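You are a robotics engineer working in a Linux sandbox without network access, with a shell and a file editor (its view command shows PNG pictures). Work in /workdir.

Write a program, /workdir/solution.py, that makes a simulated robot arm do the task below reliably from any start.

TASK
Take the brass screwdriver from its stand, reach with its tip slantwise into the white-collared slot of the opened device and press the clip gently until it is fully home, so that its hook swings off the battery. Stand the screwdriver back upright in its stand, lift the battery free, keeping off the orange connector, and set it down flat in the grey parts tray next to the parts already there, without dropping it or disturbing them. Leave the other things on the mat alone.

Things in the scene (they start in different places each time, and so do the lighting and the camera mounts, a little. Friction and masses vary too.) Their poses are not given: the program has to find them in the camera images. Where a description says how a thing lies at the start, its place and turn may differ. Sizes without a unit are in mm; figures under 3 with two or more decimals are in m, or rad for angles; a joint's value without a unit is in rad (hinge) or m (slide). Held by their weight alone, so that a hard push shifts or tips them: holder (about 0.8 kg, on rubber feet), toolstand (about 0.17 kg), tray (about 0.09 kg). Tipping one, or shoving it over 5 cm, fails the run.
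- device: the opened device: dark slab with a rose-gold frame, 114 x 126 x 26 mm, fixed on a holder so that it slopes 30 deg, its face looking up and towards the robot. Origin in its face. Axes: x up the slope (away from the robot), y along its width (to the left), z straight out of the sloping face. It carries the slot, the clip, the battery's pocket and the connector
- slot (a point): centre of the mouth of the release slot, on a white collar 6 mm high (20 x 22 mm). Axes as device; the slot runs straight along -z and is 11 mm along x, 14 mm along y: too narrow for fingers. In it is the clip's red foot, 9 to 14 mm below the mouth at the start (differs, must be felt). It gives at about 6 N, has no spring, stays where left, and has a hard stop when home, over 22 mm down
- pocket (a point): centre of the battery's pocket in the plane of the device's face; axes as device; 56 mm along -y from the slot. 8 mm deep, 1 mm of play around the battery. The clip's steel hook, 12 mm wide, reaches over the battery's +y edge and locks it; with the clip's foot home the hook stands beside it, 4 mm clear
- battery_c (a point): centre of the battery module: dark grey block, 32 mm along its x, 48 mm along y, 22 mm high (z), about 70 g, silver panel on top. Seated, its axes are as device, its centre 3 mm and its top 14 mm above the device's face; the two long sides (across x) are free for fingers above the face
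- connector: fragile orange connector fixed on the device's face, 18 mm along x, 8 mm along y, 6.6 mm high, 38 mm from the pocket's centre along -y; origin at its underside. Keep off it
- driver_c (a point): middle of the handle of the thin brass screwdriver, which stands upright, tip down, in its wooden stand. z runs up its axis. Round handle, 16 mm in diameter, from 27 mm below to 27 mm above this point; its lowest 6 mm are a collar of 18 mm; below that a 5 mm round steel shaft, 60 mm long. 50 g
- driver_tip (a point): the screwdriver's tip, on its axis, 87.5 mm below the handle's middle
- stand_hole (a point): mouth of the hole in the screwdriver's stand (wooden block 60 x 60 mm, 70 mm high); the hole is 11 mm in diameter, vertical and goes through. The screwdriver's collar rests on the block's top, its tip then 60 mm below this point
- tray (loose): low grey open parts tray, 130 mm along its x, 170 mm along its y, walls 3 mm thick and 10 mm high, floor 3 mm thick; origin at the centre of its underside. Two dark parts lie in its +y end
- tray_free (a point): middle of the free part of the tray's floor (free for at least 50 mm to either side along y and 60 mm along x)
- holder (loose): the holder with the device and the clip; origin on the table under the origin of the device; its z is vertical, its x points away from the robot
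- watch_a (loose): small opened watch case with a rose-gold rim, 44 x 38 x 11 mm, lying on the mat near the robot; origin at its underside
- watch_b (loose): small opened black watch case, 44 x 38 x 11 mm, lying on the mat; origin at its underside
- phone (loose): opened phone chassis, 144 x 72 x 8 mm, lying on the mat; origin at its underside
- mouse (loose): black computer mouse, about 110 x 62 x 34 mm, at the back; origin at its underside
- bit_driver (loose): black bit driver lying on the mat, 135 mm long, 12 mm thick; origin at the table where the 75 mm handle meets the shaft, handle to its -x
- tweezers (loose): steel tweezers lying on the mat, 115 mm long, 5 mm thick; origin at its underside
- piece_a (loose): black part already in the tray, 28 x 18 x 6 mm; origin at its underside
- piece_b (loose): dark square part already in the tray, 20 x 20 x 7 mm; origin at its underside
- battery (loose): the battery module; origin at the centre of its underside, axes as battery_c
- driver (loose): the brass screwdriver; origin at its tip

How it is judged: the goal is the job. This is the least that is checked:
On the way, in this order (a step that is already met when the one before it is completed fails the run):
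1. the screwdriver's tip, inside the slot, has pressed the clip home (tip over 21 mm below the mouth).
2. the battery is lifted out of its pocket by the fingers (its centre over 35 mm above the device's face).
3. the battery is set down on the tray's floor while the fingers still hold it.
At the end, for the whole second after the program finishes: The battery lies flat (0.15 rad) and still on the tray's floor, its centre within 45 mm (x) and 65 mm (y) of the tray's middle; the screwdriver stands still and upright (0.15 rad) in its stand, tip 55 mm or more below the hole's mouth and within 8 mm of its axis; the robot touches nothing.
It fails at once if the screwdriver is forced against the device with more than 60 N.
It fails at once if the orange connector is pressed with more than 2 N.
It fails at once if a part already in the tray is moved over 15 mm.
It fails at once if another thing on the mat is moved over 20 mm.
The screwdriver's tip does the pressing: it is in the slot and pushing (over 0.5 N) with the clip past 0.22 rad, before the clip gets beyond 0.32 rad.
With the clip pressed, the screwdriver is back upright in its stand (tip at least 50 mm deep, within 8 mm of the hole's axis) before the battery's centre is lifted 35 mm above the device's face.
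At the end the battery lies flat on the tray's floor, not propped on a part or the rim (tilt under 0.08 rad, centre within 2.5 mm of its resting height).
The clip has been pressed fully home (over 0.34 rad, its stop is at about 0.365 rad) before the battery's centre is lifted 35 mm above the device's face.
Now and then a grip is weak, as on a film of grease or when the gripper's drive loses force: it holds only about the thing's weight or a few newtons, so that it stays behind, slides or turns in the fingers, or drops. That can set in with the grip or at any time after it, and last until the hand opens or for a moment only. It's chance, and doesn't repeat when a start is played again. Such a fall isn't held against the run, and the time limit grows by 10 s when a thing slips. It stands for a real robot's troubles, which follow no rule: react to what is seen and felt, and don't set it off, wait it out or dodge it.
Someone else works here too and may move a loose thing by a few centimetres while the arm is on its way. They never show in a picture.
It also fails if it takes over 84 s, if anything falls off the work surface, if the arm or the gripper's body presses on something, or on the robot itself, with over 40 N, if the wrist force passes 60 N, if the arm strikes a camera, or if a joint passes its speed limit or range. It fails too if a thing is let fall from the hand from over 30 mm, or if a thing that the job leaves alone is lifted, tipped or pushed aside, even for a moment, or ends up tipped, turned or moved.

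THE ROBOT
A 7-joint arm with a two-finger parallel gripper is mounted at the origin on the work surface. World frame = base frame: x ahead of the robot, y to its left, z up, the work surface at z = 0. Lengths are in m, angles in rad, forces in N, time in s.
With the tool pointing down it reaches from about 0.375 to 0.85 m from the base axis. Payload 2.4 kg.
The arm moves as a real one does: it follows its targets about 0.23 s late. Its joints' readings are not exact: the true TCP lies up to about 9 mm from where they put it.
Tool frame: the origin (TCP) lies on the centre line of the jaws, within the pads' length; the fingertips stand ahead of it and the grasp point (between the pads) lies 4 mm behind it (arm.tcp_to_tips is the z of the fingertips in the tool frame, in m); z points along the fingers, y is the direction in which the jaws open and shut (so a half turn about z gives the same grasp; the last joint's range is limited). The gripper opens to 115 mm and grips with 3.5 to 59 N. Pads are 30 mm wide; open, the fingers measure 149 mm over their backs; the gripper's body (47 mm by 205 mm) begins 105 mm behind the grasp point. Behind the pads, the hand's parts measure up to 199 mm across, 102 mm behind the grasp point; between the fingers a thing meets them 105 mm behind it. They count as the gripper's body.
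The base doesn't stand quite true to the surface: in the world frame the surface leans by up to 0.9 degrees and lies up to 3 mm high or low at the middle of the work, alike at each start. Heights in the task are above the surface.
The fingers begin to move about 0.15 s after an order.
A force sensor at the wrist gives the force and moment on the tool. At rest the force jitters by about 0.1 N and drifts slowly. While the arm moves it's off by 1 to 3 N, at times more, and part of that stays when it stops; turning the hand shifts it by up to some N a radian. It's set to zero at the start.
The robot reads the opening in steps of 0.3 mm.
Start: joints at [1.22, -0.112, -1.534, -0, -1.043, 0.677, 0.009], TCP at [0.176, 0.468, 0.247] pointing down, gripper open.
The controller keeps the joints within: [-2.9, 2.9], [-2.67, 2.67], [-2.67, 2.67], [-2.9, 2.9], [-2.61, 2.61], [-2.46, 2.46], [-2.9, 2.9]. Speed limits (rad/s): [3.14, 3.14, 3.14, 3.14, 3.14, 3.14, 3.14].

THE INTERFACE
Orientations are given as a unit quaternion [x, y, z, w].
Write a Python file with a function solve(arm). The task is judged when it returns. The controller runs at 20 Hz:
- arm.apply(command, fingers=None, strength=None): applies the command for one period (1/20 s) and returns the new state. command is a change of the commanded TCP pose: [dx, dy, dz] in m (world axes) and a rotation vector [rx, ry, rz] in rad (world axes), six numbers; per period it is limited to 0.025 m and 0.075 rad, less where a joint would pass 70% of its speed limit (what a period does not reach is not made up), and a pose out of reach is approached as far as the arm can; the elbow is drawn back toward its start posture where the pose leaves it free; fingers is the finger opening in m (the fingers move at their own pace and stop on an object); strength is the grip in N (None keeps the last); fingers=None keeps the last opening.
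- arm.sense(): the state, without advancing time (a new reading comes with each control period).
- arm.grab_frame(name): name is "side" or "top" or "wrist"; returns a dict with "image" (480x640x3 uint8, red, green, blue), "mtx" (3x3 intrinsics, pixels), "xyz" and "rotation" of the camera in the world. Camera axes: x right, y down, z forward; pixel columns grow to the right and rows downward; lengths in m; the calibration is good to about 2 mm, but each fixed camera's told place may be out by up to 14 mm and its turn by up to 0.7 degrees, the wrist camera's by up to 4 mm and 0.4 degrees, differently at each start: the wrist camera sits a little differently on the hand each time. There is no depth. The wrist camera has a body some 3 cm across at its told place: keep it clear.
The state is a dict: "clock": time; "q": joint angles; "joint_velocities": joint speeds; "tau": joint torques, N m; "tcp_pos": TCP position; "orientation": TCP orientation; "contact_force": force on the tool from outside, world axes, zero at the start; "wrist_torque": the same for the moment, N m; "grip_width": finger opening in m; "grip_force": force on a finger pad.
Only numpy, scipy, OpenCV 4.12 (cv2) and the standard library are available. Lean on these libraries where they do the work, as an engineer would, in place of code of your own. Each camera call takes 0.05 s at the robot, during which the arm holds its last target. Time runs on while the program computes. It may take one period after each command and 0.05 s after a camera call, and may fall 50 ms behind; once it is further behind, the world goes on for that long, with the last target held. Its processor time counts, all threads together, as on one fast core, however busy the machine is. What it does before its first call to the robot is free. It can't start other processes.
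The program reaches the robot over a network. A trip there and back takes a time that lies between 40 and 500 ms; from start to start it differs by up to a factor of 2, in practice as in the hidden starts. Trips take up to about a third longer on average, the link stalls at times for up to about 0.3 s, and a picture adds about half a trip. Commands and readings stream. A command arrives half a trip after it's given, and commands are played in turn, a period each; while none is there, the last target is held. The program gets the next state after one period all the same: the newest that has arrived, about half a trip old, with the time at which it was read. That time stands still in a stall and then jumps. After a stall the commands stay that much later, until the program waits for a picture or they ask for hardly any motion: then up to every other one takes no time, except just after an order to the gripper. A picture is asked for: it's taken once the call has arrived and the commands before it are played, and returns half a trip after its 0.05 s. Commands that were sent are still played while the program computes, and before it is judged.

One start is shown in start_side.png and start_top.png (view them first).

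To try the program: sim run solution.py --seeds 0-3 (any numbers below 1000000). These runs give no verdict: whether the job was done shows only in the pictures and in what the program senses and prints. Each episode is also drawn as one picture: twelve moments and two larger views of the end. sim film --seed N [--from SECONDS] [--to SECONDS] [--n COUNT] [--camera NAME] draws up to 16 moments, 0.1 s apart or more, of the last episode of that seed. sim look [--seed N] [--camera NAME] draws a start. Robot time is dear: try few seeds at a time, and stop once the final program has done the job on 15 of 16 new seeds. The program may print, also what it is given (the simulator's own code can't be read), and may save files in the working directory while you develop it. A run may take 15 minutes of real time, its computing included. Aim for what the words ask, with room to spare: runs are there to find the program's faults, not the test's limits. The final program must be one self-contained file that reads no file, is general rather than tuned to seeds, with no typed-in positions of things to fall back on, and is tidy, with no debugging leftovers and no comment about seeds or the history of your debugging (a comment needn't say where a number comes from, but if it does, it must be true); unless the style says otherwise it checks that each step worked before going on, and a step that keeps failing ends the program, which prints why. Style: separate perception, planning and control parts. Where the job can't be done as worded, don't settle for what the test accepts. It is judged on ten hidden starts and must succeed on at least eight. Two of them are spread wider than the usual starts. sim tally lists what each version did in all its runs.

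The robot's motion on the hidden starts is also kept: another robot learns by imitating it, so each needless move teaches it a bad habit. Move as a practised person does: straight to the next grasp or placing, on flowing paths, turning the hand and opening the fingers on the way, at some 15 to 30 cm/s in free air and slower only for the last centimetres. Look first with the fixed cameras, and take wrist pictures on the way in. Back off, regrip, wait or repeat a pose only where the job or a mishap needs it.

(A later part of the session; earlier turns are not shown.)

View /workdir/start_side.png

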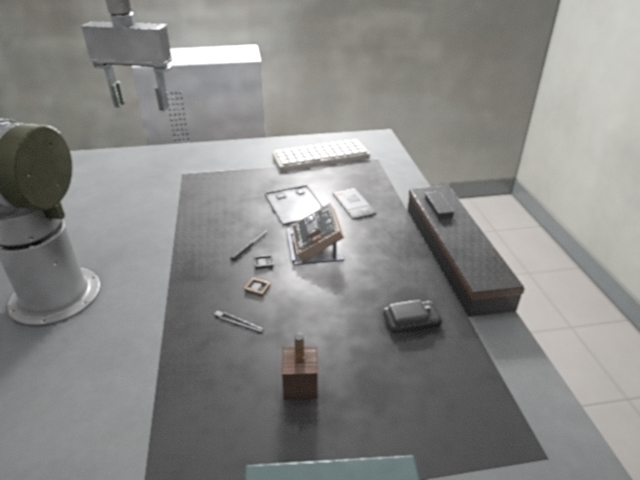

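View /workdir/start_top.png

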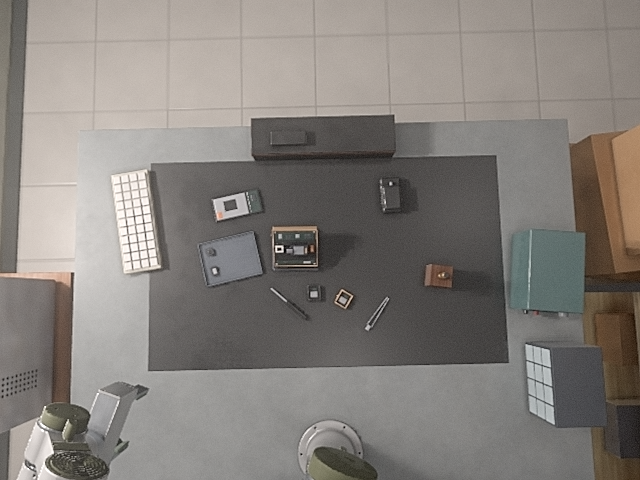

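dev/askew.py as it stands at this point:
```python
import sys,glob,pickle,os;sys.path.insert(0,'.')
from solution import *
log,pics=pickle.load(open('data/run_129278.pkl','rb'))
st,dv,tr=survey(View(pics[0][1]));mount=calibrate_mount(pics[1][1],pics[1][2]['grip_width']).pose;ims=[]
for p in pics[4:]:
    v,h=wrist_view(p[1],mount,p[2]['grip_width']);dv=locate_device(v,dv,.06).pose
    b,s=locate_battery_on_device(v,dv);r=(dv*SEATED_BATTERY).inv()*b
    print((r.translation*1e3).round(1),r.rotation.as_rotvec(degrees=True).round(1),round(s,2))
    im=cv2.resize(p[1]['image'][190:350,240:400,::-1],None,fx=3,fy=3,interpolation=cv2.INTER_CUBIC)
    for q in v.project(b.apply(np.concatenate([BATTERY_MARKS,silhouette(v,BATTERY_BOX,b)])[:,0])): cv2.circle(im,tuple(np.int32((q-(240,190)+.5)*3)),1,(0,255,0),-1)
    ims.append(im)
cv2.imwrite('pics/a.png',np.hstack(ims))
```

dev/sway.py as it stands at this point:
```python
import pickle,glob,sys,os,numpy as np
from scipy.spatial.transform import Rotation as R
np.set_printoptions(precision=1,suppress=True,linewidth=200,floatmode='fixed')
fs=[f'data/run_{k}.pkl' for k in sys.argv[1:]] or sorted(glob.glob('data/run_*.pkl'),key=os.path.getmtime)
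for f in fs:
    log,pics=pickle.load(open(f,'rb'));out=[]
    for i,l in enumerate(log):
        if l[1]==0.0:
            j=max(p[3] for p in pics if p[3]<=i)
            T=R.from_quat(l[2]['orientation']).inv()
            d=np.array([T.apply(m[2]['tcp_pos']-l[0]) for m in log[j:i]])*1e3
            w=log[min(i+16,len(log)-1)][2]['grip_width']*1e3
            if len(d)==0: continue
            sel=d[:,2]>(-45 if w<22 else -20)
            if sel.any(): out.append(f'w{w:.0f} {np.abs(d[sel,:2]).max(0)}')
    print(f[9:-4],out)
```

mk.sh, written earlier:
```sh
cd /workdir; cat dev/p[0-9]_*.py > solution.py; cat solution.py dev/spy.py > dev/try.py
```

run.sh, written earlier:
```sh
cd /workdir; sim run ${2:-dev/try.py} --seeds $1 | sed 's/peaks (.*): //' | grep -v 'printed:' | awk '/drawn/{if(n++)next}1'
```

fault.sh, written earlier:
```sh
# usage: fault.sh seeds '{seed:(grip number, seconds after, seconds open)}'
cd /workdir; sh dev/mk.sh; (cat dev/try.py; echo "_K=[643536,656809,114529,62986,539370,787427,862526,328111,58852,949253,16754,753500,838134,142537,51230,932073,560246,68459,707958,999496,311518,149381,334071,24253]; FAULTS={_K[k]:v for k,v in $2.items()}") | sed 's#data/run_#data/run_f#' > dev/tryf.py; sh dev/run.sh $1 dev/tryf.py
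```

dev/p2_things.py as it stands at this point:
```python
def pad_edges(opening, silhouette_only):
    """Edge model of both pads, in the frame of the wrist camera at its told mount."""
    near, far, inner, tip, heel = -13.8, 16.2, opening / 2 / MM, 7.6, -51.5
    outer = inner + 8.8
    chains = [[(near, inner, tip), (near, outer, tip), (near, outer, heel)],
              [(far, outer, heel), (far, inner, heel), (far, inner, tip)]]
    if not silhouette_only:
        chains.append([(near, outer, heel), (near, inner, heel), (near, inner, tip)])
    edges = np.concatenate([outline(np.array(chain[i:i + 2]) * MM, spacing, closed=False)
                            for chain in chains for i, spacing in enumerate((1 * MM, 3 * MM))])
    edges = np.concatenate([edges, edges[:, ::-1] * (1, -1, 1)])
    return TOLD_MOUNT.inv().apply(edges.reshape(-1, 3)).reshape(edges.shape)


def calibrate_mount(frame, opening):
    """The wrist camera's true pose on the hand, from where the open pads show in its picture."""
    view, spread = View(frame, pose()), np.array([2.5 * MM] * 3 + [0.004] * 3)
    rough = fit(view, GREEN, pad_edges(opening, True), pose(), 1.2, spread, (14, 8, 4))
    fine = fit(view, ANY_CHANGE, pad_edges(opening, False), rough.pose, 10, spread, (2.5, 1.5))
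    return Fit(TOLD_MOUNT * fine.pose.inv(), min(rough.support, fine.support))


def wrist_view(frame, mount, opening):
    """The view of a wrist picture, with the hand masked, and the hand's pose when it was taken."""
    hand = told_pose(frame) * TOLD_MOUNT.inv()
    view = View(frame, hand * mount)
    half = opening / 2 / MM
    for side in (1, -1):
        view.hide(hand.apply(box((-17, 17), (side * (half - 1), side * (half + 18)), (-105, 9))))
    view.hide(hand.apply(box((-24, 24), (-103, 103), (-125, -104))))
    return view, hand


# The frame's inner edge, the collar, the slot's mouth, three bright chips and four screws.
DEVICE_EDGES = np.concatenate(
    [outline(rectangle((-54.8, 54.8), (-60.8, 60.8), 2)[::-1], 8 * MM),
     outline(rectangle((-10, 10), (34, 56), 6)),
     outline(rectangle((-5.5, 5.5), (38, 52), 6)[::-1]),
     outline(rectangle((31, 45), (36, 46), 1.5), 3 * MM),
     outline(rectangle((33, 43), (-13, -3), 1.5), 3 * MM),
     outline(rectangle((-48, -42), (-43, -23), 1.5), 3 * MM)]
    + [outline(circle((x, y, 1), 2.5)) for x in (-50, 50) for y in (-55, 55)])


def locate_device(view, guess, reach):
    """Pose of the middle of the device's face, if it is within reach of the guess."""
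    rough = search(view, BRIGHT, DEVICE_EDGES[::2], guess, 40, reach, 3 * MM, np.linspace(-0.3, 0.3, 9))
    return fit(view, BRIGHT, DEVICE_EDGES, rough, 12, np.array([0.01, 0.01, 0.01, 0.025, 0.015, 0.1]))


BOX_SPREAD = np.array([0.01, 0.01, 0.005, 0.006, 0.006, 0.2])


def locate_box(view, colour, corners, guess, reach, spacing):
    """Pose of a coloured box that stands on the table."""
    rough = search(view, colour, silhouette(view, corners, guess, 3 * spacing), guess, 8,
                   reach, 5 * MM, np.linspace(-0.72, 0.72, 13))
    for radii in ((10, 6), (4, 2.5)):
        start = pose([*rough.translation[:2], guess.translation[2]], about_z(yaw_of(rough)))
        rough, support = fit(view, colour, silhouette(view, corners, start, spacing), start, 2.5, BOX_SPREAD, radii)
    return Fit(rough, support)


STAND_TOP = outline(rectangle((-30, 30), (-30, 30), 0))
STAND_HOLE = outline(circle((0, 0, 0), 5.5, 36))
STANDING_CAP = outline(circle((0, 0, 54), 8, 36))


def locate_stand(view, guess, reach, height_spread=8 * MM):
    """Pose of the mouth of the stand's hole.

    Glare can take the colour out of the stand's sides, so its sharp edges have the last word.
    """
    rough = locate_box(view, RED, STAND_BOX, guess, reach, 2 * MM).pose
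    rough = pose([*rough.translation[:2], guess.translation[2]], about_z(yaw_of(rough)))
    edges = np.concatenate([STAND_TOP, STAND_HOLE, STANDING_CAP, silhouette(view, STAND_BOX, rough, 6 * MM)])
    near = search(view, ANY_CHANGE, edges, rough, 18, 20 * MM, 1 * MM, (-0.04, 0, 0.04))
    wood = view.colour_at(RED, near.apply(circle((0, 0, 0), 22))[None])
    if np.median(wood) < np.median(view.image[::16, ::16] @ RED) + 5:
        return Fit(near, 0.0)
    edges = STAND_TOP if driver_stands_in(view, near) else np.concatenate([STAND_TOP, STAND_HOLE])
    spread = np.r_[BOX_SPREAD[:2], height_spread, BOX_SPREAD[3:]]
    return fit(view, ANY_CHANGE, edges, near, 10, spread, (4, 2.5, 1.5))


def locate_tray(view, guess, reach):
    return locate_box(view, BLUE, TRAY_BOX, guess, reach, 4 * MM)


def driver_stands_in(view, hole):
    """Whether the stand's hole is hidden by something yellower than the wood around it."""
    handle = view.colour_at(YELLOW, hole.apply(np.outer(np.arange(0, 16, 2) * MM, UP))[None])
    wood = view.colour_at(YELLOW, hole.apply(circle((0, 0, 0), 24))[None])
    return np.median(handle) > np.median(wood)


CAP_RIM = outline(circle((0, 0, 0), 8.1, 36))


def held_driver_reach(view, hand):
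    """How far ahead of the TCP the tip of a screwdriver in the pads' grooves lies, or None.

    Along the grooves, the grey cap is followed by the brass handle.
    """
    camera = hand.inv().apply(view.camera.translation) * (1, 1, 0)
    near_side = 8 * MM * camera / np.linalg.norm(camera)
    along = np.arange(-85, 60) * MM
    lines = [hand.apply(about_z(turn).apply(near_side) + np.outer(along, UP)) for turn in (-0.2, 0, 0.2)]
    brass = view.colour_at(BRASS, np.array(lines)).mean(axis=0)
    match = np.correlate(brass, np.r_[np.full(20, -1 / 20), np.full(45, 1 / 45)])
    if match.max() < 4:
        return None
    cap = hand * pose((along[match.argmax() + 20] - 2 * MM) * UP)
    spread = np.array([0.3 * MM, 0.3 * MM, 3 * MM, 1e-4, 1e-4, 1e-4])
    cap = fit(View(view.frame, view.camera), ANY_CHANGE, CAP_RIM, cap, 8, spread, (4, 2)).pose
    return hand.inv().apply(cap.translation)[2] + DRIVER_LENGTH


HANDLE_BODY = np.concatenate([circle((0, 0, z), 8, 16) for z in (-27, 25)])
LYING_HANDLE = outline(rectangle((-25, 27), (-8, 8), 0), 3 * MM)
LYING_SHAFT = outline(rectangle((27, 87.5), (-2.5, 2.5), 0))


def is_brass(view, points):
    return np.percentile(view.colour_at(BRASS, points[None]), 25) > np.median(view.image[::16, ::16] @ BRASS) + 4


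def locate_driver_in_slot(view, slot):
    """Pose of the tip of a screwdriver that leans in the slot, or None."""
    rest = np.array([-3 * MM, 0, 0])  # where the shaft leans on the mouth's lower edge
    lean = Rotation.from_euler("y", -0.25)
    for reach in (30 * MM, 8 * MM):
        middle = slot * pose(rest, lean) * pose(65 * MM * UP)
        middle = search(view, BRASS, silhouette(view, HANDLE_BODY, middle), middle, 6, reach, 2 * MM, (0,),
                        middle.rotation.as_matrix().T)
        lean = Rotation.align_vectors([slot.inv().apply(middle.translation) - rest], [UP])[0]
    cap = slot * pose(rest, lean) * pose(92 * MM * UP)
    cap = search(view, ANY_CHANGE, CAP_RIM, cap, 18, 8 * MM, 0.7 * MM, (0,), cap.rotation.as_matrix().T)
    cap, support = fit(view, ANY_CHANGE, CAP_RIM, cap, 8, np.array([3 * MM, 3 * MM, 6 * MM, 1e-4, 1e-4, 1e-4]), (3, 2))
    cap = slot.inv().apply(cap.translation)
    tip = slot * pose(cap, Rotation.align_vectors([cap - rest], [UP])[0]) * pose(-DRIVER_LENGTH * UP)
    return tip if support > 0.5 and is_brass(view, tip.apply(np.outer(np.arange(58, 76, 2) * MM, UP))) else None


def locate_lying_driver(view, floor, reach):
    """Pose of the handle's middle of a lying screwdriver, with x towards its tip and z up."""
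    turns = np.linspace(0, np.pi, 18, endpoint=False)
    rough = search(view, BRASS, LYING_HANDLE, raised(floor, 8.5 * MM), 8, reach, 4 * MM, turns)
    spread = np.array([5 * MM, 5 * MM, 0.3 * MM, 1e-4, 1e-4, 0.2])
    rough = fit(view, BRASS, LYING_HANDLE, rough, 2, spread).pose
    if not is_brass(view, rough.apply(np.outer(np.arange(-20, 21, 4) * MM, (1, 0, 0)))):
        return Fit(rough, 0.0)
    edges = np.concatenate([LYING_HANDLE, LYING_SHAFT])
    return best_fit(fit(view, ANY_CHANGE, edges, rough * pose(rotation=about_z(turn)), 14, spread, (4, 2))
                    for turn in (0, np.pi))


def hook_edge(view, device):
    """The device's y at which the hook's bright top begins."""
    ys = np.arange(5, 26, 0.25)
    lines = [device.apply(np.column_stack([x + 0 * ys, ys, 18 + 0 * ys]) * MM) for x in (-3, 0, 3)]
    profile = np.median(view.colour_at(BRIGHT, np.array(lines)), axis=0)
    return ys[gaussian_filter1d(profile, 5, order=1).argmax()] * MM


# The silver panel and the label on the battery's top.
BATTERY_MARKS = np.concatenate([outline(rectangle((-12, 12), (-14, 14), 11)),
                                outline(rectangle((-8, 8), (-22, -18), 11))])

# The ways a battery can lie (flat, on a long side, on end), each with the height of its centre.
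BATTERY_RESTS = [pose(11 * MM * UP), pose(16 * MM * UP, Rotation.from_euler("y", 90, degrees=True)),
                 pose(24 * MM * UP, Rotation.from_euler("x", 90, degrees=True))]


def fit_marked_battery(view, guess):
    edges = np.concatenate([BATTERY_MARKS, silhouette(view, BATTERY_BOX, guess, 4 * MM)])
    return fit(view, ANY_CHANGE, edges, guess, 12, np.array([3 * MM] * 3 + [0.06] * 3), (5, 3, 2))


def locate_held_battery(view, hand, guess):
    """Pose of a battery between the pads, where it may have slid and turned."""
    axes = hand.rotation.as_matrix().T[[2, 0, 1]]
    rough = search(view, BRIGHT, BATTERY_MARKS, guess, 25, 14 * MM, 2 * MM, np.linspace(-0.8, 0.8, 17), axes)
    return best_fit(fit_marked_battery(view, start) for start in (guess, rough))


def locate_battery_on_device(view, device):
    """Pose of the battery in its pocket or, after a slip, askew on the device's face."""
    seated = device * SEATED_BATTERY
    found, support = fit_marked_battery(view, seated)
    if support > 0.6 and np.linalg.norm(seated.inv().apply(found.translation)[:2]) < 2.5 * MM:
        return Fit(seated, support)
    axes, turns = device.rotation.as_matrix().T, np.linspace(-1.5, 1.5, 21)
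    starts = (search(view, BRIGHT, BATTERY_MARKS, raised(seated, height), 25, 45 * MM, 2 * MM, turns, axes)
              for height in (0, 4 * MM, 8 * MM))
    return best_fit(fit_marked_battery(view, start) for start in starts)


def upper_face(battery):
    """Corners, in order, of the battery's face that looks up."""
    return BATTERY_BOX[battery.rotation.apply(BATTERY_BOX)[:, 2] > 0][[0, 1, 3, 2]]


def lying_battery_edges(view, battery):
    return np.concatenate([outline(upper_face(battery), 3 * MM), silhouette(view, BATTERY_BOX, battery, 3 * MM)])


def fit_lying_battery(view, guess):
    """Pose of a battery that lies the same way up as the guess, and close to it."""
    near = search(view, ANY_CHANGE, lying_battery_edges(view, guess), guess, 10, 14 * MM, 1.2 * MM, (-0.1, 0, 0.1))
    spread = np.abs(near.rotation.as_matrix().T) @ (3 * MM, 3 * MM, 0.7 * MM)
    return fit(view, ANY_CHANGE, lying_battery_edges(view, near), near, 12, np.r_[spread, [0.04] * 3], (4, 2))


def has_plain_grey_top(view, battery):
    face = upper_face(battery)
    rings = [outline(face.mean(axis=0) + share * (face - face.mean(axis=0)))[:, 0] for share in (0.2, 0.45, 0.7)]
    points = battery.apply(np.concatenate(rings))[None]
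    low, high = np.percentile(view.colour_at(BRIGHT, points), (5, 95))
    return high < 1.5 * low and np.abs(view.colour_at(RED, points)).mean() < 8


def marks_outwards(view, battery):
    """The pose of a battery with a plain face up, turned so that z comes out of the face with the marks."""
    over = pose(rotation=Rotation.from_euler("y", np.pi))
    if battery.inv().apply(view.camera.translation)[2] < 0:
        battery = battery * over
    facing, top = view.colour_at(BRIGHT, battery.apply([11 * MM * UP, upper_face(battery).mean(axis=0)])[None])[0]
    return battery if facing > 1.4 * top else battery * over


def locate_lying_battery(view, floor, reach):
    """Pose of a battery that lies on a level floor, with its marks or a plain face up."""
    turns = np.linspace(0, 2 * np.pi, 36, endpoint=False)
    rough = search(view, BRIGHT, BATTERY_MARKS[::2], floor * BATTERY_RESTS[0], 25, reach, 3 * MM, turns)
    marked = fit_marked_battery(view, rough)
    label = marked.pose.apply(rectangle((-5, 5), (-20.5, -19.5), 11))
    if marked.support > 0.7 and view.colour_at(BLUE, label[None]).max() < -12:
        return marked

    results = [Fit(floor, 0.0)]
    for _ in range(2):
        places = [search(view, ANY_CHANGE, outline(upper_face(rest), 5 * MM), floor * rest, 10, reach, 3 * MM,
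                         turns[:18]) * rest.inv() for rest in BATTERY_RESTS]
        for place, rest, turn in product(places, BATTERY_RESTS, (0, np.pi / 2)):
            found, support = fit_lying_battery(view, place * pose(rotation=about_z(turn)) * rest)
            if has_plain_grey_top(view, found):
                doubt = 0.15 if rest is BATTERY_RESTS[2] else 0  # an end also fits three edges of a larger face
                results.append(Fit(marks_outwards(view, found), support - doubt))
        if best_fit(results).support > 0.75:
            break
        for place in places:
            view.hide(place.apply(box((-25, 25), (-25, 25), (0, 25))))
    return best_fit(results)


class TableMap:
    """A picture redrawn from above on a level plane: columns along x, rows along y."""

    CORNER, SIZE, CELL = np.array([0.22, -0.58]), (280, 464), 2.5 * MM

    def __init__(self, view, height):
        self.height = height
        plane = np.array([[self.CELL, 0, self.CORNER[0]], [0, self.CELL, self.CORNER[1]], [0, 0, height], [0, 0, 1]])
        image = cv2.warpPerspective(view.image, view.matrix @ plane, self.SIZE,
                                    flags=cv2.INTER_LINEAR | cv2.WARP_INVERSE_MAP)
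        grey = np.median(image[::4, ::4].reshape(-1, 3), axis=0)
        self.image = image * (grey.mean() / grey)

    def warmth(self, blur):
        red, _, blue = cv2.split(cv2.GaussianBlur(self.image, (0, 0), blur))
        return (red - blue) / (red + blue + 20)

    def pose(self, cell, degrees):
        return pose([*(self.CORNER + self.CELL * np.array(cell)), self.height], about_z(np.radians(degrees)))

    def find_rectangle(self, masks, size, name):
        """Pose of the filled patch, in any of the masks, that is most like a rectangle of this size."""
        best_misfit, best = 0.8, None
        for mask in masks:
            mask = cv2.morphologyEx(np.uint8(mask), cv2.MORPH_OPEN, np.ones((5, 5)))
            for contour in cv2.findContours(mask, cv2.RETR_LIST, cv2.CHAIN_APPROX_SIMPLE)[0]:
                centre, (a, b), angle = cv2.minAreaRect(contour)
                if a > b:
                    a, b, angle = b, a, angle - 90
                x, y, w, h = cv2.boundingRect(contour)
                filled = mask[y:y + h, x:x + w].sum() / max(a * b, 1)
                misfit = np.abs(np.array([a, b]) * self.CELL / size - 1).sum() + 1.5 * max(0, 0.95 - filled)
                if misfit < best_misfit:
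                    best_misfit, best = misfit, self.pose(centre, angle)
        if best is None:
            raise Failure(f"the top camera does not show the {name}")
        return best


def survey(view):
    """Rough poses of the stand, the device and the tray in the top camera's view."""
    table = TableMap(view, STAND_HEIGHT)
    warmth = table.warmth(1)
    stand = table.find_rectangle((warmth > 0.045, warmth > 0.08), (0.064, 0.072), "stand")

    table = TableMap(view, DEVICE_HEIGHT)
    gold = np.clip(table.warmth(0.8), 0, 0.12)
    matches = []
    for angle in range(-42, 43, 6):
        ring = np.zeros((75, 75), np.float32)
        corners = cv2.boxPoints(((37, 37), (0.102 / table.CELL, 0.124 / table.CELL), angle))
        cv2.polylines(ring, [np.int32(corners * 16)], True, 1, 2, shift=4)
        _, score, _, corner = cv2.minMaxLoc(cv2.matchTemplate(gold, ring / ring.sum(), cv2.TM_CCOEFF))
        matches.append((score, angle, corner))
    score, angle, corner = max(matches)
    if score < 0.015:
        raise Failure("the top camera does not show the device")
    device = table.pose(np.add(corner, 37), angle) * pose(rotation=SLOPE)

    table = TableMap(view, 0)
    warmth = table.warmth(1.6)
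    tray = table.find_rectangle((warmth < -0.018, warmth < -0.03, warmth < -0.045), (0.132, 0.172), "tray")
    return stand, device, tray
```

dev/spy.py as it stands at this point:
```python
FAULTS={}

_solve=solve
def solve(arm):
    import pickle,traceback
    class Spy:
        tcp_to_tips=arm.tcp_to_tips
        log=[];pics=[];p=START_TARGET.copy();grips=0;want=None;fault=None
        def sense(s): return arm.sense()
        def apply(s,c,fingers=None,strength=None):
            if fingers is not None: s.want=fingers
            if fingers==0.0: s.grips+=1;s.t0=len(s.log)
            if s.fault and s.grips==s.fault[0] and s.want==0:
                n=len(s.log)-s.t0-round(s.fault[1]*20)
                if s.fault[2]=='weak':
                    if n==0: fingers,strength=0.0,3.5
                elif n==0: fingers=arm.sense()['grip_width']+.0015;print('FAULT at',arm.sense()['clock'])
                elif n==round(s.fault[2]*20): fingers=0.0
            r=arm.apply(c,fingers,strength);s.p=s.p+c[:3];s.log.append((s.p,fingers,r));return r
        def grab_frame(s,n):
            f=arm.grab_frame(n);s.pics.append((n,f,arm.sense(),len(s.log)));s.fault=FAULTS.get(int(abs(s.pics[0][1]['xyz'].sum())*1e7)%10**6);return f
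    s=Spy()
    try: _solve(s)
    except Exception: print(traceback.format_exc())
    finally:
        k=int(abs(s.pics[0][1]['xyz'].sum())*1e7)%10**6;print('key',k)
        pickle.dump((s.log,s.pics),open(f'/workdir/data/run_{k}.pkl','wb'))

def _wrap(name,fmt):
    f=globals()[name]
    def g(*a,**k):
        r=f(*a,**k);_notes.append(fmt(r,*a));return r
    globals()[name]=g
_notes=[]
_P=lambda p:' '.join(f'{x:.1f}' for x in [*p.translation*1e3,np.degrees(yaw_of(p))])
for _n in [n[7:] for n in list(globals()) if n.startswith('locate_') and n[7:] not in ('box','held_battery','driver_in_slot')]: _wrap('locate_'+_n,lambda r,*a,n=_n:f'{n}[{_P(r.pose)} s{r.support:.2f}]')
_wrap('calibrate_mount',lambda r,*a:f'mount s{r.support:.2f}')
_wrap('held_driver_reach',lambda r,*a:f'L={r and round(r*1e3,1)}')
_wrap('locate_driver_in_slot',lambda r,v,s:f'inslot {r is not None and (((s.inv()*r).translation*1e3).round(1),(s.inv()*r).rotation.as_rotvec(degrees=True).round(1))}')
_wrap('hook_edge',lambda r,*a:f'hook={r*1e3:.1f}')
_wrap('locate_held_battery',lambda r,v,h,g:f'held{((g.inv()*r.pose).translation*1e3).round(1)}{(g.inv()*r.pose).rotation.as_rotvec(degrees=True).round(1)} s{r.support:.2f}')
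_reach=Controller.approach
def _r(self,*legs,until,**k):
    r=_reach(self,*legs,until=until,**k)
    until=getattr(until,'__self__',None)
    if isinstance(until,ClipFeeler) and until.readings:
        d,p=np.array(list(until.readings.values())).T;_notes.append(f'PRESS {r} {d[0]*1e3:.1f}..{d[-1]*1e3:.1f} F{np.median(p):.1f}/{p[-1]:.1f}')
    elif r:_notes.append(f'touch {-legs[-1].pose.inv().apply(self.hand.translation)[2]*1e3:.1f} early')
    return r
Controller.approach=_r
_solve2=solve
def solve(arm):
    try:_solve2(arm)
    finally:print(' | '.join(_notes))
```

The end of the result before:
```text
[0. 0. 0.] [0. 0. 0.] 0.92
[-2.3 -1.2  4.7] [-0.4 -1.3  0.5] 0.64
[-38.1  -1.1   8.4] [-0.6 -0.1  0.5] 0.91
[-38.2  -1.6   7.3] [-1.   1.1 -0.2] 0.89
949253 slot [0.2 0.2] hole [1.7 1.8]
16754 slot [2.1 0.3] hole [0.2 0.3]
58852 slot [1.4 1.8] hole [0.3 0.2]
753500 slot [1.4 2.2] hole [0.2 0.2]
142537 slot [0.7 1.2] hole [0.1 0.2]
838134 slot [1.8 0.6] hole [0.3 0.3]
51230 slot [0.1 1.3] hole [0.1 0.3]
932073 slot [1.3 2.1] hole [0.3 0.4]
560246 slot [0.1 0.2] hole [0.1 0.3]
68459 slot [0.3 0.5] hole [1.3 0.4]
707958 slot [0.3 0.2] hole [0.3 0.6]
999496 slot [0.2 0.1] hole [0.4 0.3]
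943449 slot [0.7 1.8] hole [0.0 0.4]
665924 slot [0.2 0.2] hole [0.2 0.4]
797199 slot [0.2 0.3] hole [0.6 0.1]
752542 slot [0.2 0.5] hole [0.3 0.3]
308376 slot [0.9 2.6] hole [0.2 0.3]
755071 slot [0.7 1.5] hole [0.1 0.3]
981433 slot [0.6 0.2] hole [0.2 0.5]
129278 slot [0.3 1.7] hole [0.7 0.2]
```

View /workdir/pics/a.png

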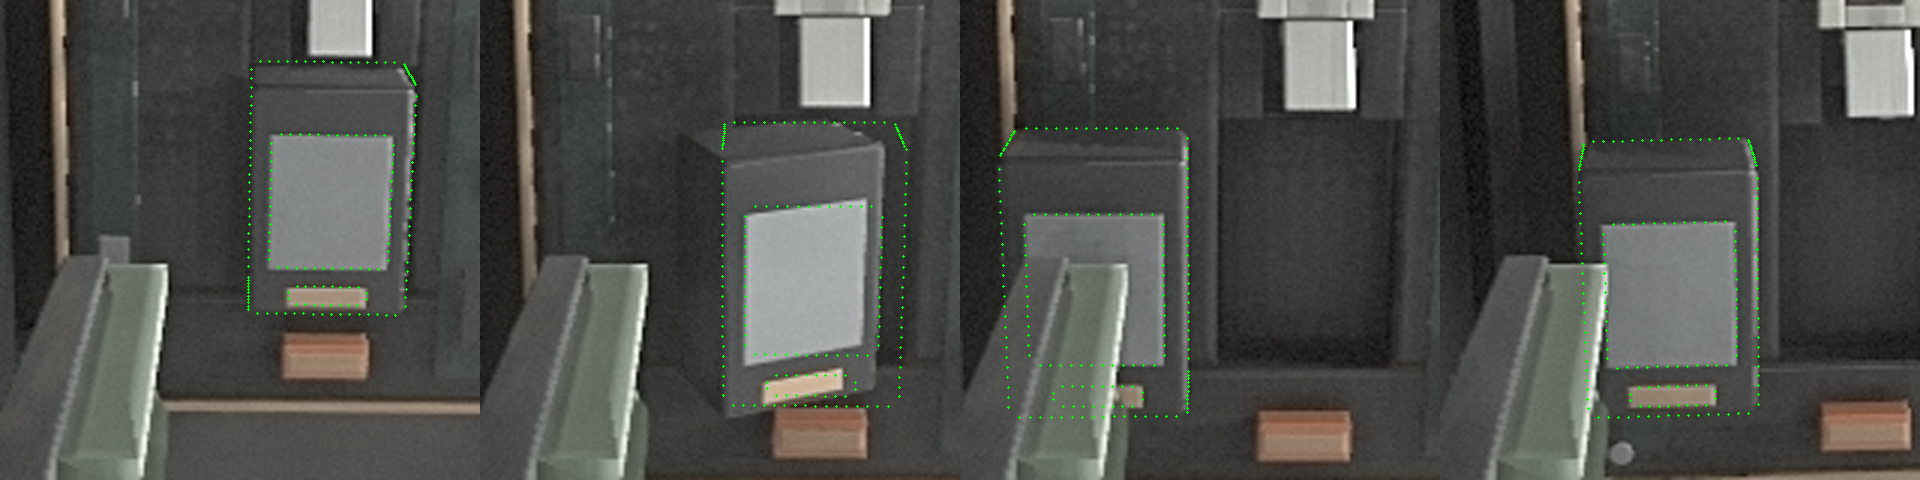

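```bash
cd /workdir && python3 - <<'E'
f='dev/p2_things.py';s=open(f).read()
a=s[s.index("    starts = (search(view, BRIGHT, BATTERY_MARKS, raised(seated, height)"):s.index("def upper_face")]
b='''    rests = (seated * pose(height * UP, Rotation.from_euler("y", tilt))
             for height, tilt in ((0, 0), (4 * MM, 0.2), (5 * MM, 0.4), (8 * MM, 0)))
    starts = (search(view, BRIGHT, BATTERY_MARKS, rest, 25, 45 * MM, 2 * MM, turns, axes) for rest in rests)
    found, support = best_fit(fit_marked_battery(view, start) for start in starts)
    flatten = Rotation.align_vectors([axis(device, 2)], [axis(found, 2)])[0]
    return Fit(pose(found.translation, flatten * found.rotation), support)


'''
s=s.replace(a,b)
s=s.replace('''    """Pose of the battery in its pocket or, after a slip, askew on the device's face."""''','''    """Pose of the battery in its pocket or, after a mishap, askew on the device's face.

    Any tilt against the face is left out, as the fingers have to come in square to the face.
    """''')
s=s.replace("if support > 0.6 and np.linalg.norm(seated.inv().apply(found.translation)[:2]) < 2.5 * MM:","if support > 0.75 and np.linalg.norm(seated.inv().apply(found.translation)[:2]) < 2 * MM:")
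open(f,'w').write(s)
E
sh dev/mk.sh; python3 dev/askew.py
python3 - <<'E'
import pickle,subprocess
for k in (308376,753500):
    log,pics=pickle.load(open(f'/workdir/data/run_{k}.pkl','rb'));t=pics[2][2]['clock']
    subprocess.run(['python3','dev/show.py',str(k),str(t),str(t+1.8)])
E
```

```text
[0. 0. 0.] [0. 0. 0.] 0.92
[-8.3 -1.8  4.4] [ 0. -0.  0.] 0.88
[-38.1  -1.1   8.4] [-0.   0.   0.5] 0.91
[-39.3  -1.5   7.7] [-0.   0.  -0.8] 0.91
7.49 [ 15.2  13.5 -39.6] [ 14.4  11.6 -49.4] F [-0.1 -0.3  0.2] w 15.1 g 44.9 
7.56 [ 14.0  12.1 -37.4] [ 14.7  13.6 -45.5] F [-0.5  1.0  0.9] w 15.1 g 44.9 
7.62 [ 11.9   9.8 -33.7] [ 14.9  13.7 -43.6] F [-1.1  1.1  0.6] w 15.1 g 44.9 
7.66 [  9.4   7.0 -29.2] [ 15.0  13.5 -42.7] F [-0.8  0.3  0.6] w 15.1 g 44.9 
7.71 [  6.9   4.2 -24.7] [ 15.1  13.4 -42.0] F [-0.9  0.4  0.5] w 15.1 g 44.9 
7.73 [  4.4   1.4 -20.2] [ 15.1  13.4 -41.7] F [-0.8 -0.1  0.5] w 15.1 g 44.9 
7.80 [  1.9  -1.4 -15.7] [ 15.1  13.5 -41.0] F [-1.0  0.3 -0.1] w 15.1 g 44.9 
7.85 [ -0.3  -3.9 -10.9] [ 15.1  13.1 -40.1] F [-0.4  0.4 -0.6] w 15.1 g 44.9 
7.90 [-1.6 -5.3 -5.5] [ 14.9  12.6 -38.0] F [ 0.5  0.1 -0.7] w 15.1 g 44.9 
7.93 [-1.6 -5.4 -1.1] [ 14.4  12.9 -35.9] F [-0.6 -0.6 -0.0] w 15.1 g 44.9 
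8.01 [-1.6 -5.4  1.5] [ 12.6  13.9 -30.0] F [-0.1  1.2  0.3] w 15.1 g 44.9 
8.07 [-1.6 -5.4  3.1] [  9.9  10.6 -25.4] F [-1.1  0.6  0.3] w 15.1 g 44.9 
8.12 [-1.6 -5.5  4.6] [  7.9   7.8 -22.0] F [-0.7  0.0 -0.7] w 15.1 g 44.9 
8.17 [-1.6 -5.5  6.2] [  6.2   6.0 -18.9] F [-0.3  0.3 -0.5] w 15.1 g 44.9 
8.22 [-1.6 -5.5  7.7] [  4.2   4.1 -14.9] F [-1.4 -0.7 -1.0] w 15.1 g 44.9 
8.27 [-1.6 -5.5  8.5] [  2.5   2.2 -10.6] F [-0.5 -1.4  0.5] w 15.1 g 44.9 
8.32 [-1.6 -5.5  8.5] [ 1.3  1.3 -6.3] F [ 0.8 -1.1  0.8] w 15.1 g 44.9 
8.37 [-1.6 -5.5  8.5] [ 0.5  0.9 -2.7] F [ 0.1 -0.5  1.0] w 15.1 g 44.9 
8.42 [-1.6 -5.5  8.5] [0.0 0.0 0.0] F [-0.4 -0.1  0.1] w 15.1 g 44.9 
8.45 [-1.6 -5.5  8.5] [-0.3 -0.9  1.4] F [-0.7  0.6 -0.2] w 15.1 g 44.9 
8.52 [-1.6 -5.5  8.5] [-0.7 -2.8  3.7] F [-0.2  0.3  0.5] w 15.1 g 44.9 
8.57 [-1.6 -5.5  8.5] [-0.9 -3.7  5.2] F [-0.7 -0.1  0.7] w 15.1 g 44.9 
8.62 [-1.6 -5.5  8.5] [-1.1 -4.0  6.4] F [-0.6 -0.5  0.9] w 15.1 g 44.9 
8.67 [-1.6 -5.5  8.5] [-1.2 -4.1  7.3] F [-0.6  0.1  1.0] w 15.1 g 44.9 
8.72 [-1.6 -5.5  9.3] [-1.3 -4.4  7.8] F [-0.2 -0.0  0.4] w 15.1 g 44.9 
8.77 [-1.6 -5.5 10.8] [-1.3 -4.8  8.1] F [-0.2 -0.2  0.5] w 15.1 g 44.9 
8.82 [-1.6 -5.5 12.4] [-1.4 -5.1  8.3] F [-0.1  0.0  0.2] w 15.1 g 44.9 
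8.87 [-1.6 -5.5 14.0] [-1.5 -5.3  8.4] F [-0.3  0.1  0.4] w 15.1 g 44.9 
8.92 [-1.6 -5.5 15.5] [-1.5 -5.4  8.5] F [-0.3  0.2  0.6] w 15.1 g 44.9 
8.97 [-1.6 -5.5 17.1] [-1.5 -5.4  8.6] F [-0.2  0.2  0.7] w 15.1 g 44.9 
9.02 [-1.6 -5.5 18.7] [-1.5 -5.5  8.8] F [0.1 0.3 0.5] w 15.1 g 44.9 
9.06 [-1.6 -5.6 20.3] [-1.6 -5.7  9.0] F [0.1 0.3 0.0] w 15.1 g 44.9 
9.12 [-1.6 -5.6 21.9] [-1.6 -5.9  9.9] F [-0.6 -0.2  0.2] w 15.1 g 44.9 
9.16 [-1.6 -5.6 23.2] [-1.7 -5.9 10.7] F [-0.4 -0.3  0.8] w 15.1 g 44.9 
9.22 [-1.6 -5.6 24.1] [-1.8 -5.8 12.3] F [-0.2  0.1 -0.0] w 15.1 g 44.9 
9.26 [-1.6 -5.6 24.9] [-1.9 -5.8 13.2] F [-0.3  0.1 -0.1] w 15.1 g 44.9 

6.77 [  1.6  -4.5 -30.9] [  1.0  -5.3 -36.3] F [-0.1  0.7  0.7] w 15.1 g 44.9 
6.82 [  1.4  -4.2 -29.0] [  1.2  -5.0 -34.7] F [-0.9  0.9  0.9] w 15.1 g 44.9 
6.87 [  1.0  -3.6 -25.7] [  1.3  -5.0 -33.7] F [-0.3  0.5  0.8] w 15.1 g 44.9 
6.91 [  0.5  -2.9 -21.6] [  1.3  -4.9 -33.1] F [ 0.1 -0.4  0.5] w 15.1 g 44.9 
6.96 [ -0.0  -2.3 -17.4] [  1.3  -4.8 -32.6] F [-0.3 -0.2  0.7] w 15.1 g 44.9 
7.01 [ -0.4  -1.8 -12.6] [  1.4  -4.8 -32.2] F [-0.0  0.4  0.1] w 15.1 g 44.9 
7.06 [-0.6 -1.6 -7.6] [  1.5  -4.8 -31.7] F [-0.1  0.7 -0.2] w 15.1 g 44.9 
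7.12 [-0.6 -1.6 -3.9] [  1.7  -5.5 -30.5] F [ 0.1  0.7 -0.4] w 15.1 g 44.9 
7.17 [-0.6 -1.6 -1.8] [  2.1  -5.9 -28.2] F [ 0.7  0.3 -1.0] w 15.1 g 44.9 
7.20 [-0.6 -1.6 -0.2] [  2.1  -5.3 -26.1] F [ 0.4 -0.5 -0.5] w 15.1 g 44.9 
7.25 [-0.6 -1.6  1.5] [  2.6  -3.1 -22.1] F [-0.7 -0.3  0.3] w 15.1 g 44.9 
7.28 [-0.6 -1.6  3.2] [  3.0  -1.7 -19.3] F [ 0.4  0.3 -0.2] w 15.1 g 44.9 
7.36 [-0.5 -1.6  4.9] [  2.6  -0.5 -13.2] F [-0.3  1.3  1.6] w 15.1 g 44.9 
7.41 [-0.5 -1.6  5.7] [ 2.2 -0.2 -9.4] F [0.3 0.9 0.8] w 15.1 g 44.9 
7.46 [-0.5 -1.6  5.7] [ 2.2  0.3 -6.1] F [0.5 0.7 0.7] w 15.1 g 44.9 
7.50 [-0.5 -1.6  5.7] [ 1.9  0.4 -4.0] F [0.2 1.1 0.4] w 15.1 g 44.9 
7.56 [-0.5 -1.6  5.7] [ 0.9  0.2 -1.8] F [0.4 0.5 0.1] w 15.1 g 44.9 
7.62 [-0.5 -1.6  5.7] [0.0 0.0 0.0] F [0.2 0.4 0.2] w 15.1 g 44.9 
7.66 [-0.5 -1.6  5.7] [-0.5  0.1  1.2] F [-0.4  0.0 -0.2] w 15.1 g 44.9 
7.69 [-0.5 -1.6  5.7] [-0.8  0.3  2.1] F [-0.6  0.4 -0.3] w 15.1 g 44.9 
7.77 [-0.5 -1.6  5.7] [-0.6  0.3  3.7] F [1.1 0.2 0.2] w 15.1 g 44.9 
7.80 [-0.5 -1.6  5.7] [-0.8  0.0  4.1] F [ 0.4 -0.1  0.4] w 15.1 g 44.9 
7.85 [-0.5 -1.6  5.7] [-1.2 -0.5  4.6] F [ 0.1 -0.0  0.5] w 15.1 g 44.9 
7.91 [-0.5 -1.6  6.6] [-1.2 -1.0  4.9] F [0.4 0.4 0.5] w 15.1 g 44.9 
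7.95 [-0.5 -1.6  8.3] [-1.1 -1.1  5.2] F [-0.1  0.6  0.1] w 15.1 g 44.9 
7.99 [-0.5 -1.6 10.1] [-1.0 -1.2  5.3] F [0.2 0.3 0.3] w 15.1 g 44.9 
8.07 [-0.5 -1.6 11.8] [-1.0 -1.5  5.5] F [0.4 0.4 0.2] w 15.1 g 44.9 
8.10 [-0.5 -1.6 13.5] [-0.9 -1.6  5.6] F [0.1 0.2 0.2] w 15.1 g 44.9 
8.16 [-0.5 -1.6 15.3] [-0.9 -1.7  5.7] F [ 0.2 -0.0  0.5] w 15.1 g 44.9 
8.18 [-0.5 -1.6 17.0] [-0.9 -1.8  5.8] F [0.2 0.1 0.3] w 15.1 g 44.9 
8.26 [-0.5 -1.6 18.7] [-1.1 -2.2  6.5] F [0.6 0.1 0.1] w 15.1 g 44.9 
8.32 [-0.5 -1.6 20.3] [-1.3 -2.6  7.5] F [ 0.7 -0.2  0.1] w 15.1 g 44.9 
8.37 [-0.5 -1.6 21.2] [-1.4 -2.8  8.6] F [1.0 0.3 0.1] w 15.1 g 44.9 
8.40 [-0.5 -1.6 22.0] [-1.5 -3.0  9.4] F [0.5 0.5 0.1] w 15.1 g 44.9
```

```bash
cd /workdir && cat dev/fault.sh; sh dev/run.sh 2015; sh dev/fault.sh 3,7 '{3:(1,3.5,"weak"),7:(2,0.7,0.6)}'; python3 dev/sway.py 129278
```

```text
# usage: fault.sh seeds '{seed:(grip number, seconds after, seconds open)}'
cd /workdir; sh dev/mk.sh; (cat dev/try.py; echo "_K=[643536,656809,114529,62986,539370,787427,862526,328111,58852,949253,16754,753500,838134,142537,51230,932073,560246,68459,707958,999496,311518,149381,334071,24253]; FAULTS={_K[k]:v for k,v in $2.items()}") | sed 's#data/run_#data/run_f#' > dev/tryf.py; sh dev/run.sh $1 dev/tryf.py
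seed 2015: ran (26.67 s, 0.46 s of it while the program computed)
  {'wrist_N': 15.1, 'joint_speed': 0.32}
    Done: the screwdriver is in its stand and the battery lies in the tray.
    key 129278
    mount s0.76 | stand[472.1 -285.5 56.8 17.2 s0.79] | device[609.1 -6.6 45.0 15.8 s0.99] | L=72.8 | PRESS True 15.7..29.4 F5.9/9.0 | stand[469.2 -283.2 58.9 17.3 s0.86] | L=73.5 | touch 9.0 early | device[610.2 -5.6 45.5 15.9 s0.99] | hook=19.8 | tray[554.5 271.2 -6.2 7.2 s0.86] | held[ 0.   0.2 -0.5][-0.1  0.1  0. ] s0.91 | touch 15.4 early
seed 2015 drawn, picture: /workdir/pics/film_105_2015.png
1 run
seed 3: ran (28.17 s, 0.32 s of it while the program computed)
  {'wrist_N': 15.0, 'joint_speed': 0.42}
    Done: the screwdriver is in its stand and the battery lies in the tray.
    key 62986
    mount s0.72 | stand[586.0 -260.7 63.3 1.0 s0.95] | device[505.9 -77.8 47.2 2.7 s0.94] | L=78.4 | PRESS True 15.2..32.9 F6.4/9.6 | stand[583.2 -259.6 62.7 1.1 s0.90] | L=73.7 | touch 7.3 early | device[506.7 -75.3 47.1 2.7 s0.97] | hook=19.8 | tray[483.3 332.4 -5.2 18.3 s0.91] | held[ 0.2  2.2 -1.4][-0.6  0.4  0.1] s0.87 | touch 16.2 early
seed 7: ran (33.88 s, 0.28 s of it while the program computed)
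  {'wrist_N': 12.8, 'joint_speed': 0.27}
    FAULT at 20.375
    22.0 s: the battery has slipped out of the fingers
    Done: the screwdriver is in its stand and the battery lies in the tray.
    key 328111
    mount s0.68 | stand[591.6 312.7 67.1 -9.6 s0.78] | device[628.5 -46.5 47.2 -9.4 s0.89] | L=81.7 | PRESS True 15.3..27.9 F6.1/9.2 | stand[589.8 310.6 64.3 -10.2 s0.92] | L=82.1 | touch 5.2 early | device[629.7 -44.6 46.1 -10.0 s1.00] | hook=19.8 | device[630.0 -44.4 46.2 -10.0 s0.97] | battery_on_device[626.0 -54.8 48.5 -10.0 s0.88] | tray[414.4 -183.0 -4.3 2.1 s0.60] | held[ 0.1 -0.4 -0.6][-1.2 -0.1  0.1] s0.93 | touch 3.2 early
seed 3 drawn, picture: /workdir/pics/film_107_3.png
2 run
129278 ['w16 [1.6 1.8]', 'w32 [1.9 5.4]']
```

```bash
cd /workdir && T=$(python3 - <<'E'
import pickle,numpy as np
log,pics=pickle.load(open('data/run_f62986.pkl','rb'))
g=[i for i,l in enumerate(log) if l[1]==0.0][0]
k=[i for i,l in enumerate(log) if i>pics[2][3] and np.linalg.norm(l[2]['contact_force'])>4.5][0]
print(round((k-g)/20-0.1,2))
E
); echo $T; sh dev/fault.sh 3 "{3:(1,$T,0.7)}"
```

```text
4.55
seed 3: ran (27.67 s, 0.24 s of it while the program computed)
  {'wrist_N': 16.85, 'joint_speed': 0.42}
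    FAULT at 10.025
    Done: the screwdriver is in its stand and the battery lies in the tray.
    key 62986
    mount s0.72 | stand[586.0 -260.6 63.6 1.0 s0.95] | device[505.9 -77.8 47.1 2.7 s0.95] | L=78.4 | PRESS True 20.8..32.3 F6.2/9.5 | stand[583.1 -259.6 63.0 1.1 s0.91] | L=73.5 | touch 12.0 early | device[506.7 -75.3 47.0 2.7 s1.00] | hook=19.8 | tray[483.3 332.4 -5.3 18.3 s0.91] | held[ 0.2  2.3 -1.3][-0.6  0.5  0.1] s0.87 | touch 16.2 early
seed 3 drawn, picture: /workdir/pics/film_108_3.png
1 run
```

```bash
cd /workdir && python3 - <<'E'
import pickle,subprocess
log,pics=pickle.load(open('data/run_f62986.pkl','rb'))
t=[l[2]['clock'] for l in log if l[1] and abs(l[1]-.058)<1e-6][0]
subprocess.run(['python3','dev/show.py','f62986',str(t-.6),str(t+.5)])
E
sh dev/fault.sh 3 "{3:(1,4.55,1.5)}"; python3 - <<'E'
import pickle,subprocess
log,pics=pickle.load(open('data/run_f62986.pkl','rb'))
t=[l[2]['clock'] for l in log if l[1] and abs(l[1]-.058)<1e-6][0]
subprocess.run(['python3','dev/show.py','f62986',str(t-1.1),str(t+.5)])
E
```

```text
16.57 [-0.7  1.1  2.9] [ -0.2   0.4 -30.8] F [ 0.4 -0.4 -0.0] w 15.1 g 45.0 
16.62 [-0.7  1.1  3.2] [ -0.5   0.9 -24.4] F [-0.4  0.8  0.1] w 15.1 g 45.0 
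16.68 [-0.7  1.1  3.5] [ -0.7   1.4 -18.0] F [ 0.6 -0.2  1.3] w 15.1 g 45.0 
16.72 [-0.7  1.1  3.8] [ -0.9   1.7 -14.7] F [ 1.2 -0.3  0.5] w 15.1 g 45.0 
16.79 [-0.7  1.1  4.1] [-1.0  2.0 -9.0] F [-0.4  0.2  1.7] w 15.1 g 45.0 
16.84 [-0.7  1.1  4.4] [-0.8  1.7 -6.4] F [-0.8 -0.6  1.8] w 15.1 g 45.0 
16.88 [-0.7  1.1  4.7] [-0.7  1.3 -4.8] F [-0.4  0.2  1.5] w 15.1 g 45.0 
16.93 [-0.7  1.1  5.0] [-0.5  1.0 -3.1] F [-1.0  0.3  0.4] w 15.1 g 45.0 
16.98 [-0.7  1.1  5.3] [-0.5  0.9 -1.4] F [0.2 0.2 1.0] w 15.1 g 45.0 
17.04 [-0.7  1.1  5.5] [-0.5  0.9 -0.0] F [-1.0  0.5 -8.3] w 15.1 g 45.0 
17.08 [-0.5  0.9 -0.0] [-0.2  0.4 -0.1] F [-0.1  0.1 -4.4] w 15.1 g 45.0 
17.14 [-0.5  0.9 -0.0] [0.0 0.0 0.0] F [-0.8  0.9 -8.6] w 15.1 g 45.0 0.058
17.19 [-0.5  0.9 -0.0] [ 0.2 -0.3  0.0] F [ -0.9   1.2 -11.3] w 15.1 g 45.0 
17.23 [-0.5  0.9 -0.0] [ 0.3 -0.6  0.1] F [ -0.6   1.3 -11.8] w 15.1 g 45.0 
17.28 [-0.5  0.9 -0.0] [ 0.4 -0.8  0.1] F [ -0.6   1.5 -12.9] w 15.1 g 45.0 
17.34 [-0.5  0.9 -0.0] [ 0.5 -1.0  0.1] F [ -0.9   2.0 -14.8] w 15.1 g 45.0 
17.39 [-0.5  0.9 -0.0] [ 0.6 -1.2  0.1] F [ -1.0   2.2 -15.8] w 15.1 g 45.0 
17.43 [-0.5  0.9 -0.0] [ 0.6 -1.3  0.2] F [ -1.1   2.5 -16.7] w 15.1 g 45.0 
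17.49 [-0.5  0.9 -0.0] [ 0.6 -1.3  0.2] F [ -1.3   2.4 -16.5] w 15.1 g 45.0 
17.52 [-0.5  0.9 -0.0] [ 0.6 -1.3  0.2] F [ -1.3   2.4 -16.6] w 15.1 g 45.0 
17.59 [-0.5  0.9 -0.0] [ 0.7 -1.5  0.3] F [-1.3  1.2 -3.6] w 16.1 g 1.0 
17.62 [-0.5  0.9 -0.0] [ 0.6 -1.6  1.6] F [ 1.4 -1.5 -0.2] w 18.5 g 0.0 

seed 3: ran (30.62 s, 0.21 s of it while the program computed)
  {'wrist_N': 12.53, 'joint_speed': 0.42}
    FAULT at 9.8083
    Done: the screwdriver is in its stand and the battery lies in the tray.
    key 62986
    mount s0.67 | stand[585.9 -260.7 63.5 1.1 s0.93] | device[505.8 -77.8 47.1 2.7 s0.94] | L=78.6 | PRESS True 20.8..33.3 F6.0/9.2 | stand[582.9 -259.4 62.7 0.8 s0.92] | L=66.3 | touch 8.6 early | device[506.6 -75.3 47.1 2.8 s0.97] | hook=19.8 | tray[483.2 332.4 -5.2 18.3 s0.92] | held[ 0.1  2.  -1.7][-0.9  0.5  0. ] s0.89 | touch 16.8 early
seed 3 drawn, picture: /workdir/pics/film_109_3.png
1 run
19.34 [-0.3 -0.1 -0.6] [ 0.2 -1.3  5.4] F [ 0.7 -0.4 -2.5] w 17.2 g 9.7 
19.40 [-0.3 -0.1 -0.6] [-0.4 -0.0  5.4] F [ 1.0 -0.6  0.2] w 17.2 g 10.0 
19.45 [-0.3 -0.1 -0.6] [-0.6  0.8  5.4] F [0.3 0.1 1.0] w 17.2 g 10.3 
19.49 [-0.3 -0.1 -0.6] [-0.7  1.3  5.1] F [ 0.5 -0.2  1.5] w 17.2 g 10.4 
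19.55 [-0.3 -0.1 -0.6] [-0.6  1.3  4.4] F [ 0.2 -0.7  1.3] w 17.2 g 10.4 
19.60 [-0.3 -0.1 -0.6] [-0.5  1.1  3.3] F [0.5 0.1 1.0] w 17.2 g 10.4 
19.65 [-0.3 -0.1 -0.6] [-0.2  0.6  2.3] F [ 0.2 -0.4  0.4] w 17.2 g 10.4 
19.70 [-0.3 -0.1 -0.6] [-0.1  0.2  1.5] F [-0.0 -0.7  0.6] w 17.2 g 10.4 
19.75 [-0.3 -0.1 -0.6] [-0.0  0.1  1.0] F [ 0.2 -0.1  0.5] w 17.2 g 10.4 
19.80 [-0.3 -0.1 -0.6] [-0.0  0.1  0.7] F [ 0.4 -0.3  0.8] w 17.2 g 10.4 
19.85 [-0.3 -0.1 -0.6] [-0.0  0.1  0.5] F [ 0.2 -0.3  1.0] w 17.2 g 10.4 
19.89 [-0.3 -0.1 -0.6] [-0.0  0.1  0.4] F [ 0.1 -0.2  0.7] w 17.2 g 10.4 
19.95 [-0.3 -0.1 -0.6] [-0.0  0.1  0.3] F [-0.1  0.1  0.8] w 17.2 g 10.4 
20.00 [-0.3 -0.1 -0.6] [-0.0  0.0  0.2] F [-0.3 -0.0  0.6] w 17.2 g 10.4 
20.04 [-0.3 -0.1 -0.6] [0.0 0.0 0.1] F [-0.1  0.0  0.7] w 17.2 g 10.4 
20.10 [-0.3 -0.1 -0.6] [-0.0  0.0  0.0] F [-0.1 -0.1  0.9] w 17.2 g 10.4 
20.15 [-0.3 -0.1 -0.6] [0.0 0.0 0.0] F [-0.0  0.1  0.9] w 17.2 g 10.4 
20.18 [-0.3 -0.1 -0.6] [ 0.0  0.0 -0.0] F [-0.1 -0.0  0.9] w 17.2 g 10.4 
20.24 [-0.2 -0.5 -0.0] [ 0.0 -0.0 -0.0] F [-0.2  0.1  0.8] w 17.2 g 10.4 
20.30 [-0.0 -1.5  1.3] [ 0.0 -0.0 -0.0] F [-0.2  0.1  0.8] w 17.2 g 10.4 
20.35 [ 0.1 -1.9  1.9] [ 0.0 -0.0 -0.1] F [-0.2  0.2  0.8] w 17.2 g 10.4 
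20.40 [ 0.1 -1.9  1.9] [ 0.0 -0.0 -0.1] F [-0.2  0.1  0.9] w 17.2 g 10.4 0.058
20.43 [ 0.1 -1.9  1.9] [ 0.0 -0.0 -0.1] F [-0.1  0.1  0.8] w 17.2 g 10.4 
20.50 [ 0.1 -1.9  1.9] [ 0.0 -0.0 -0.1] F [-0.2  0.1  0.9] w 17.2 g 10.4 
20.54 [ 0.1 -1.9  1.9] [ 0.0 -0.0 -0.1] F [-0.2 -0.0  0.8] w 17.2 g 10.4 
20.60 [ 0.1 -1.9  1.9] [ 0.0 -0.0 -0.1] F [-0.1  0.1  0.9] w 17.2 g 10.4 
20.65 [ 0.1 -1.9  1.9] [-0.1 -0.0 -0.1] F [-0.1  0.1  0.7] w 17.9 g 0.2 
20.70 [ 0.1 -1.9  1.9] [-0.1 -0.4 -0.1] F [0.3 1.0 0.5] w 22.1 g 0.0 
20.74 [ 0.1 -1.9  0.9] [ 0.1 -1.0 -0.2] F [0.4 0.7 0.2] w 26.5 g 0.0 0.058
20.79 [ 0.0 -1.8 -2.1] [ 0.3 -1.5 -0.2] F [0.5 0.3 0.8] w 32.5 g 0.0 
20.84 [ 0.0 -1.8 -7.1] [ 0.6 -2.0 -0.2] F [0.4 0.1 0.4] w 38.5 g 0.0 
20.89 [ -0.0  -1.7 -14.1] [ 0.7 -2.4 -0.3] F [ 0.2 -0.1  0.2] w 44.7 g 0.0
```

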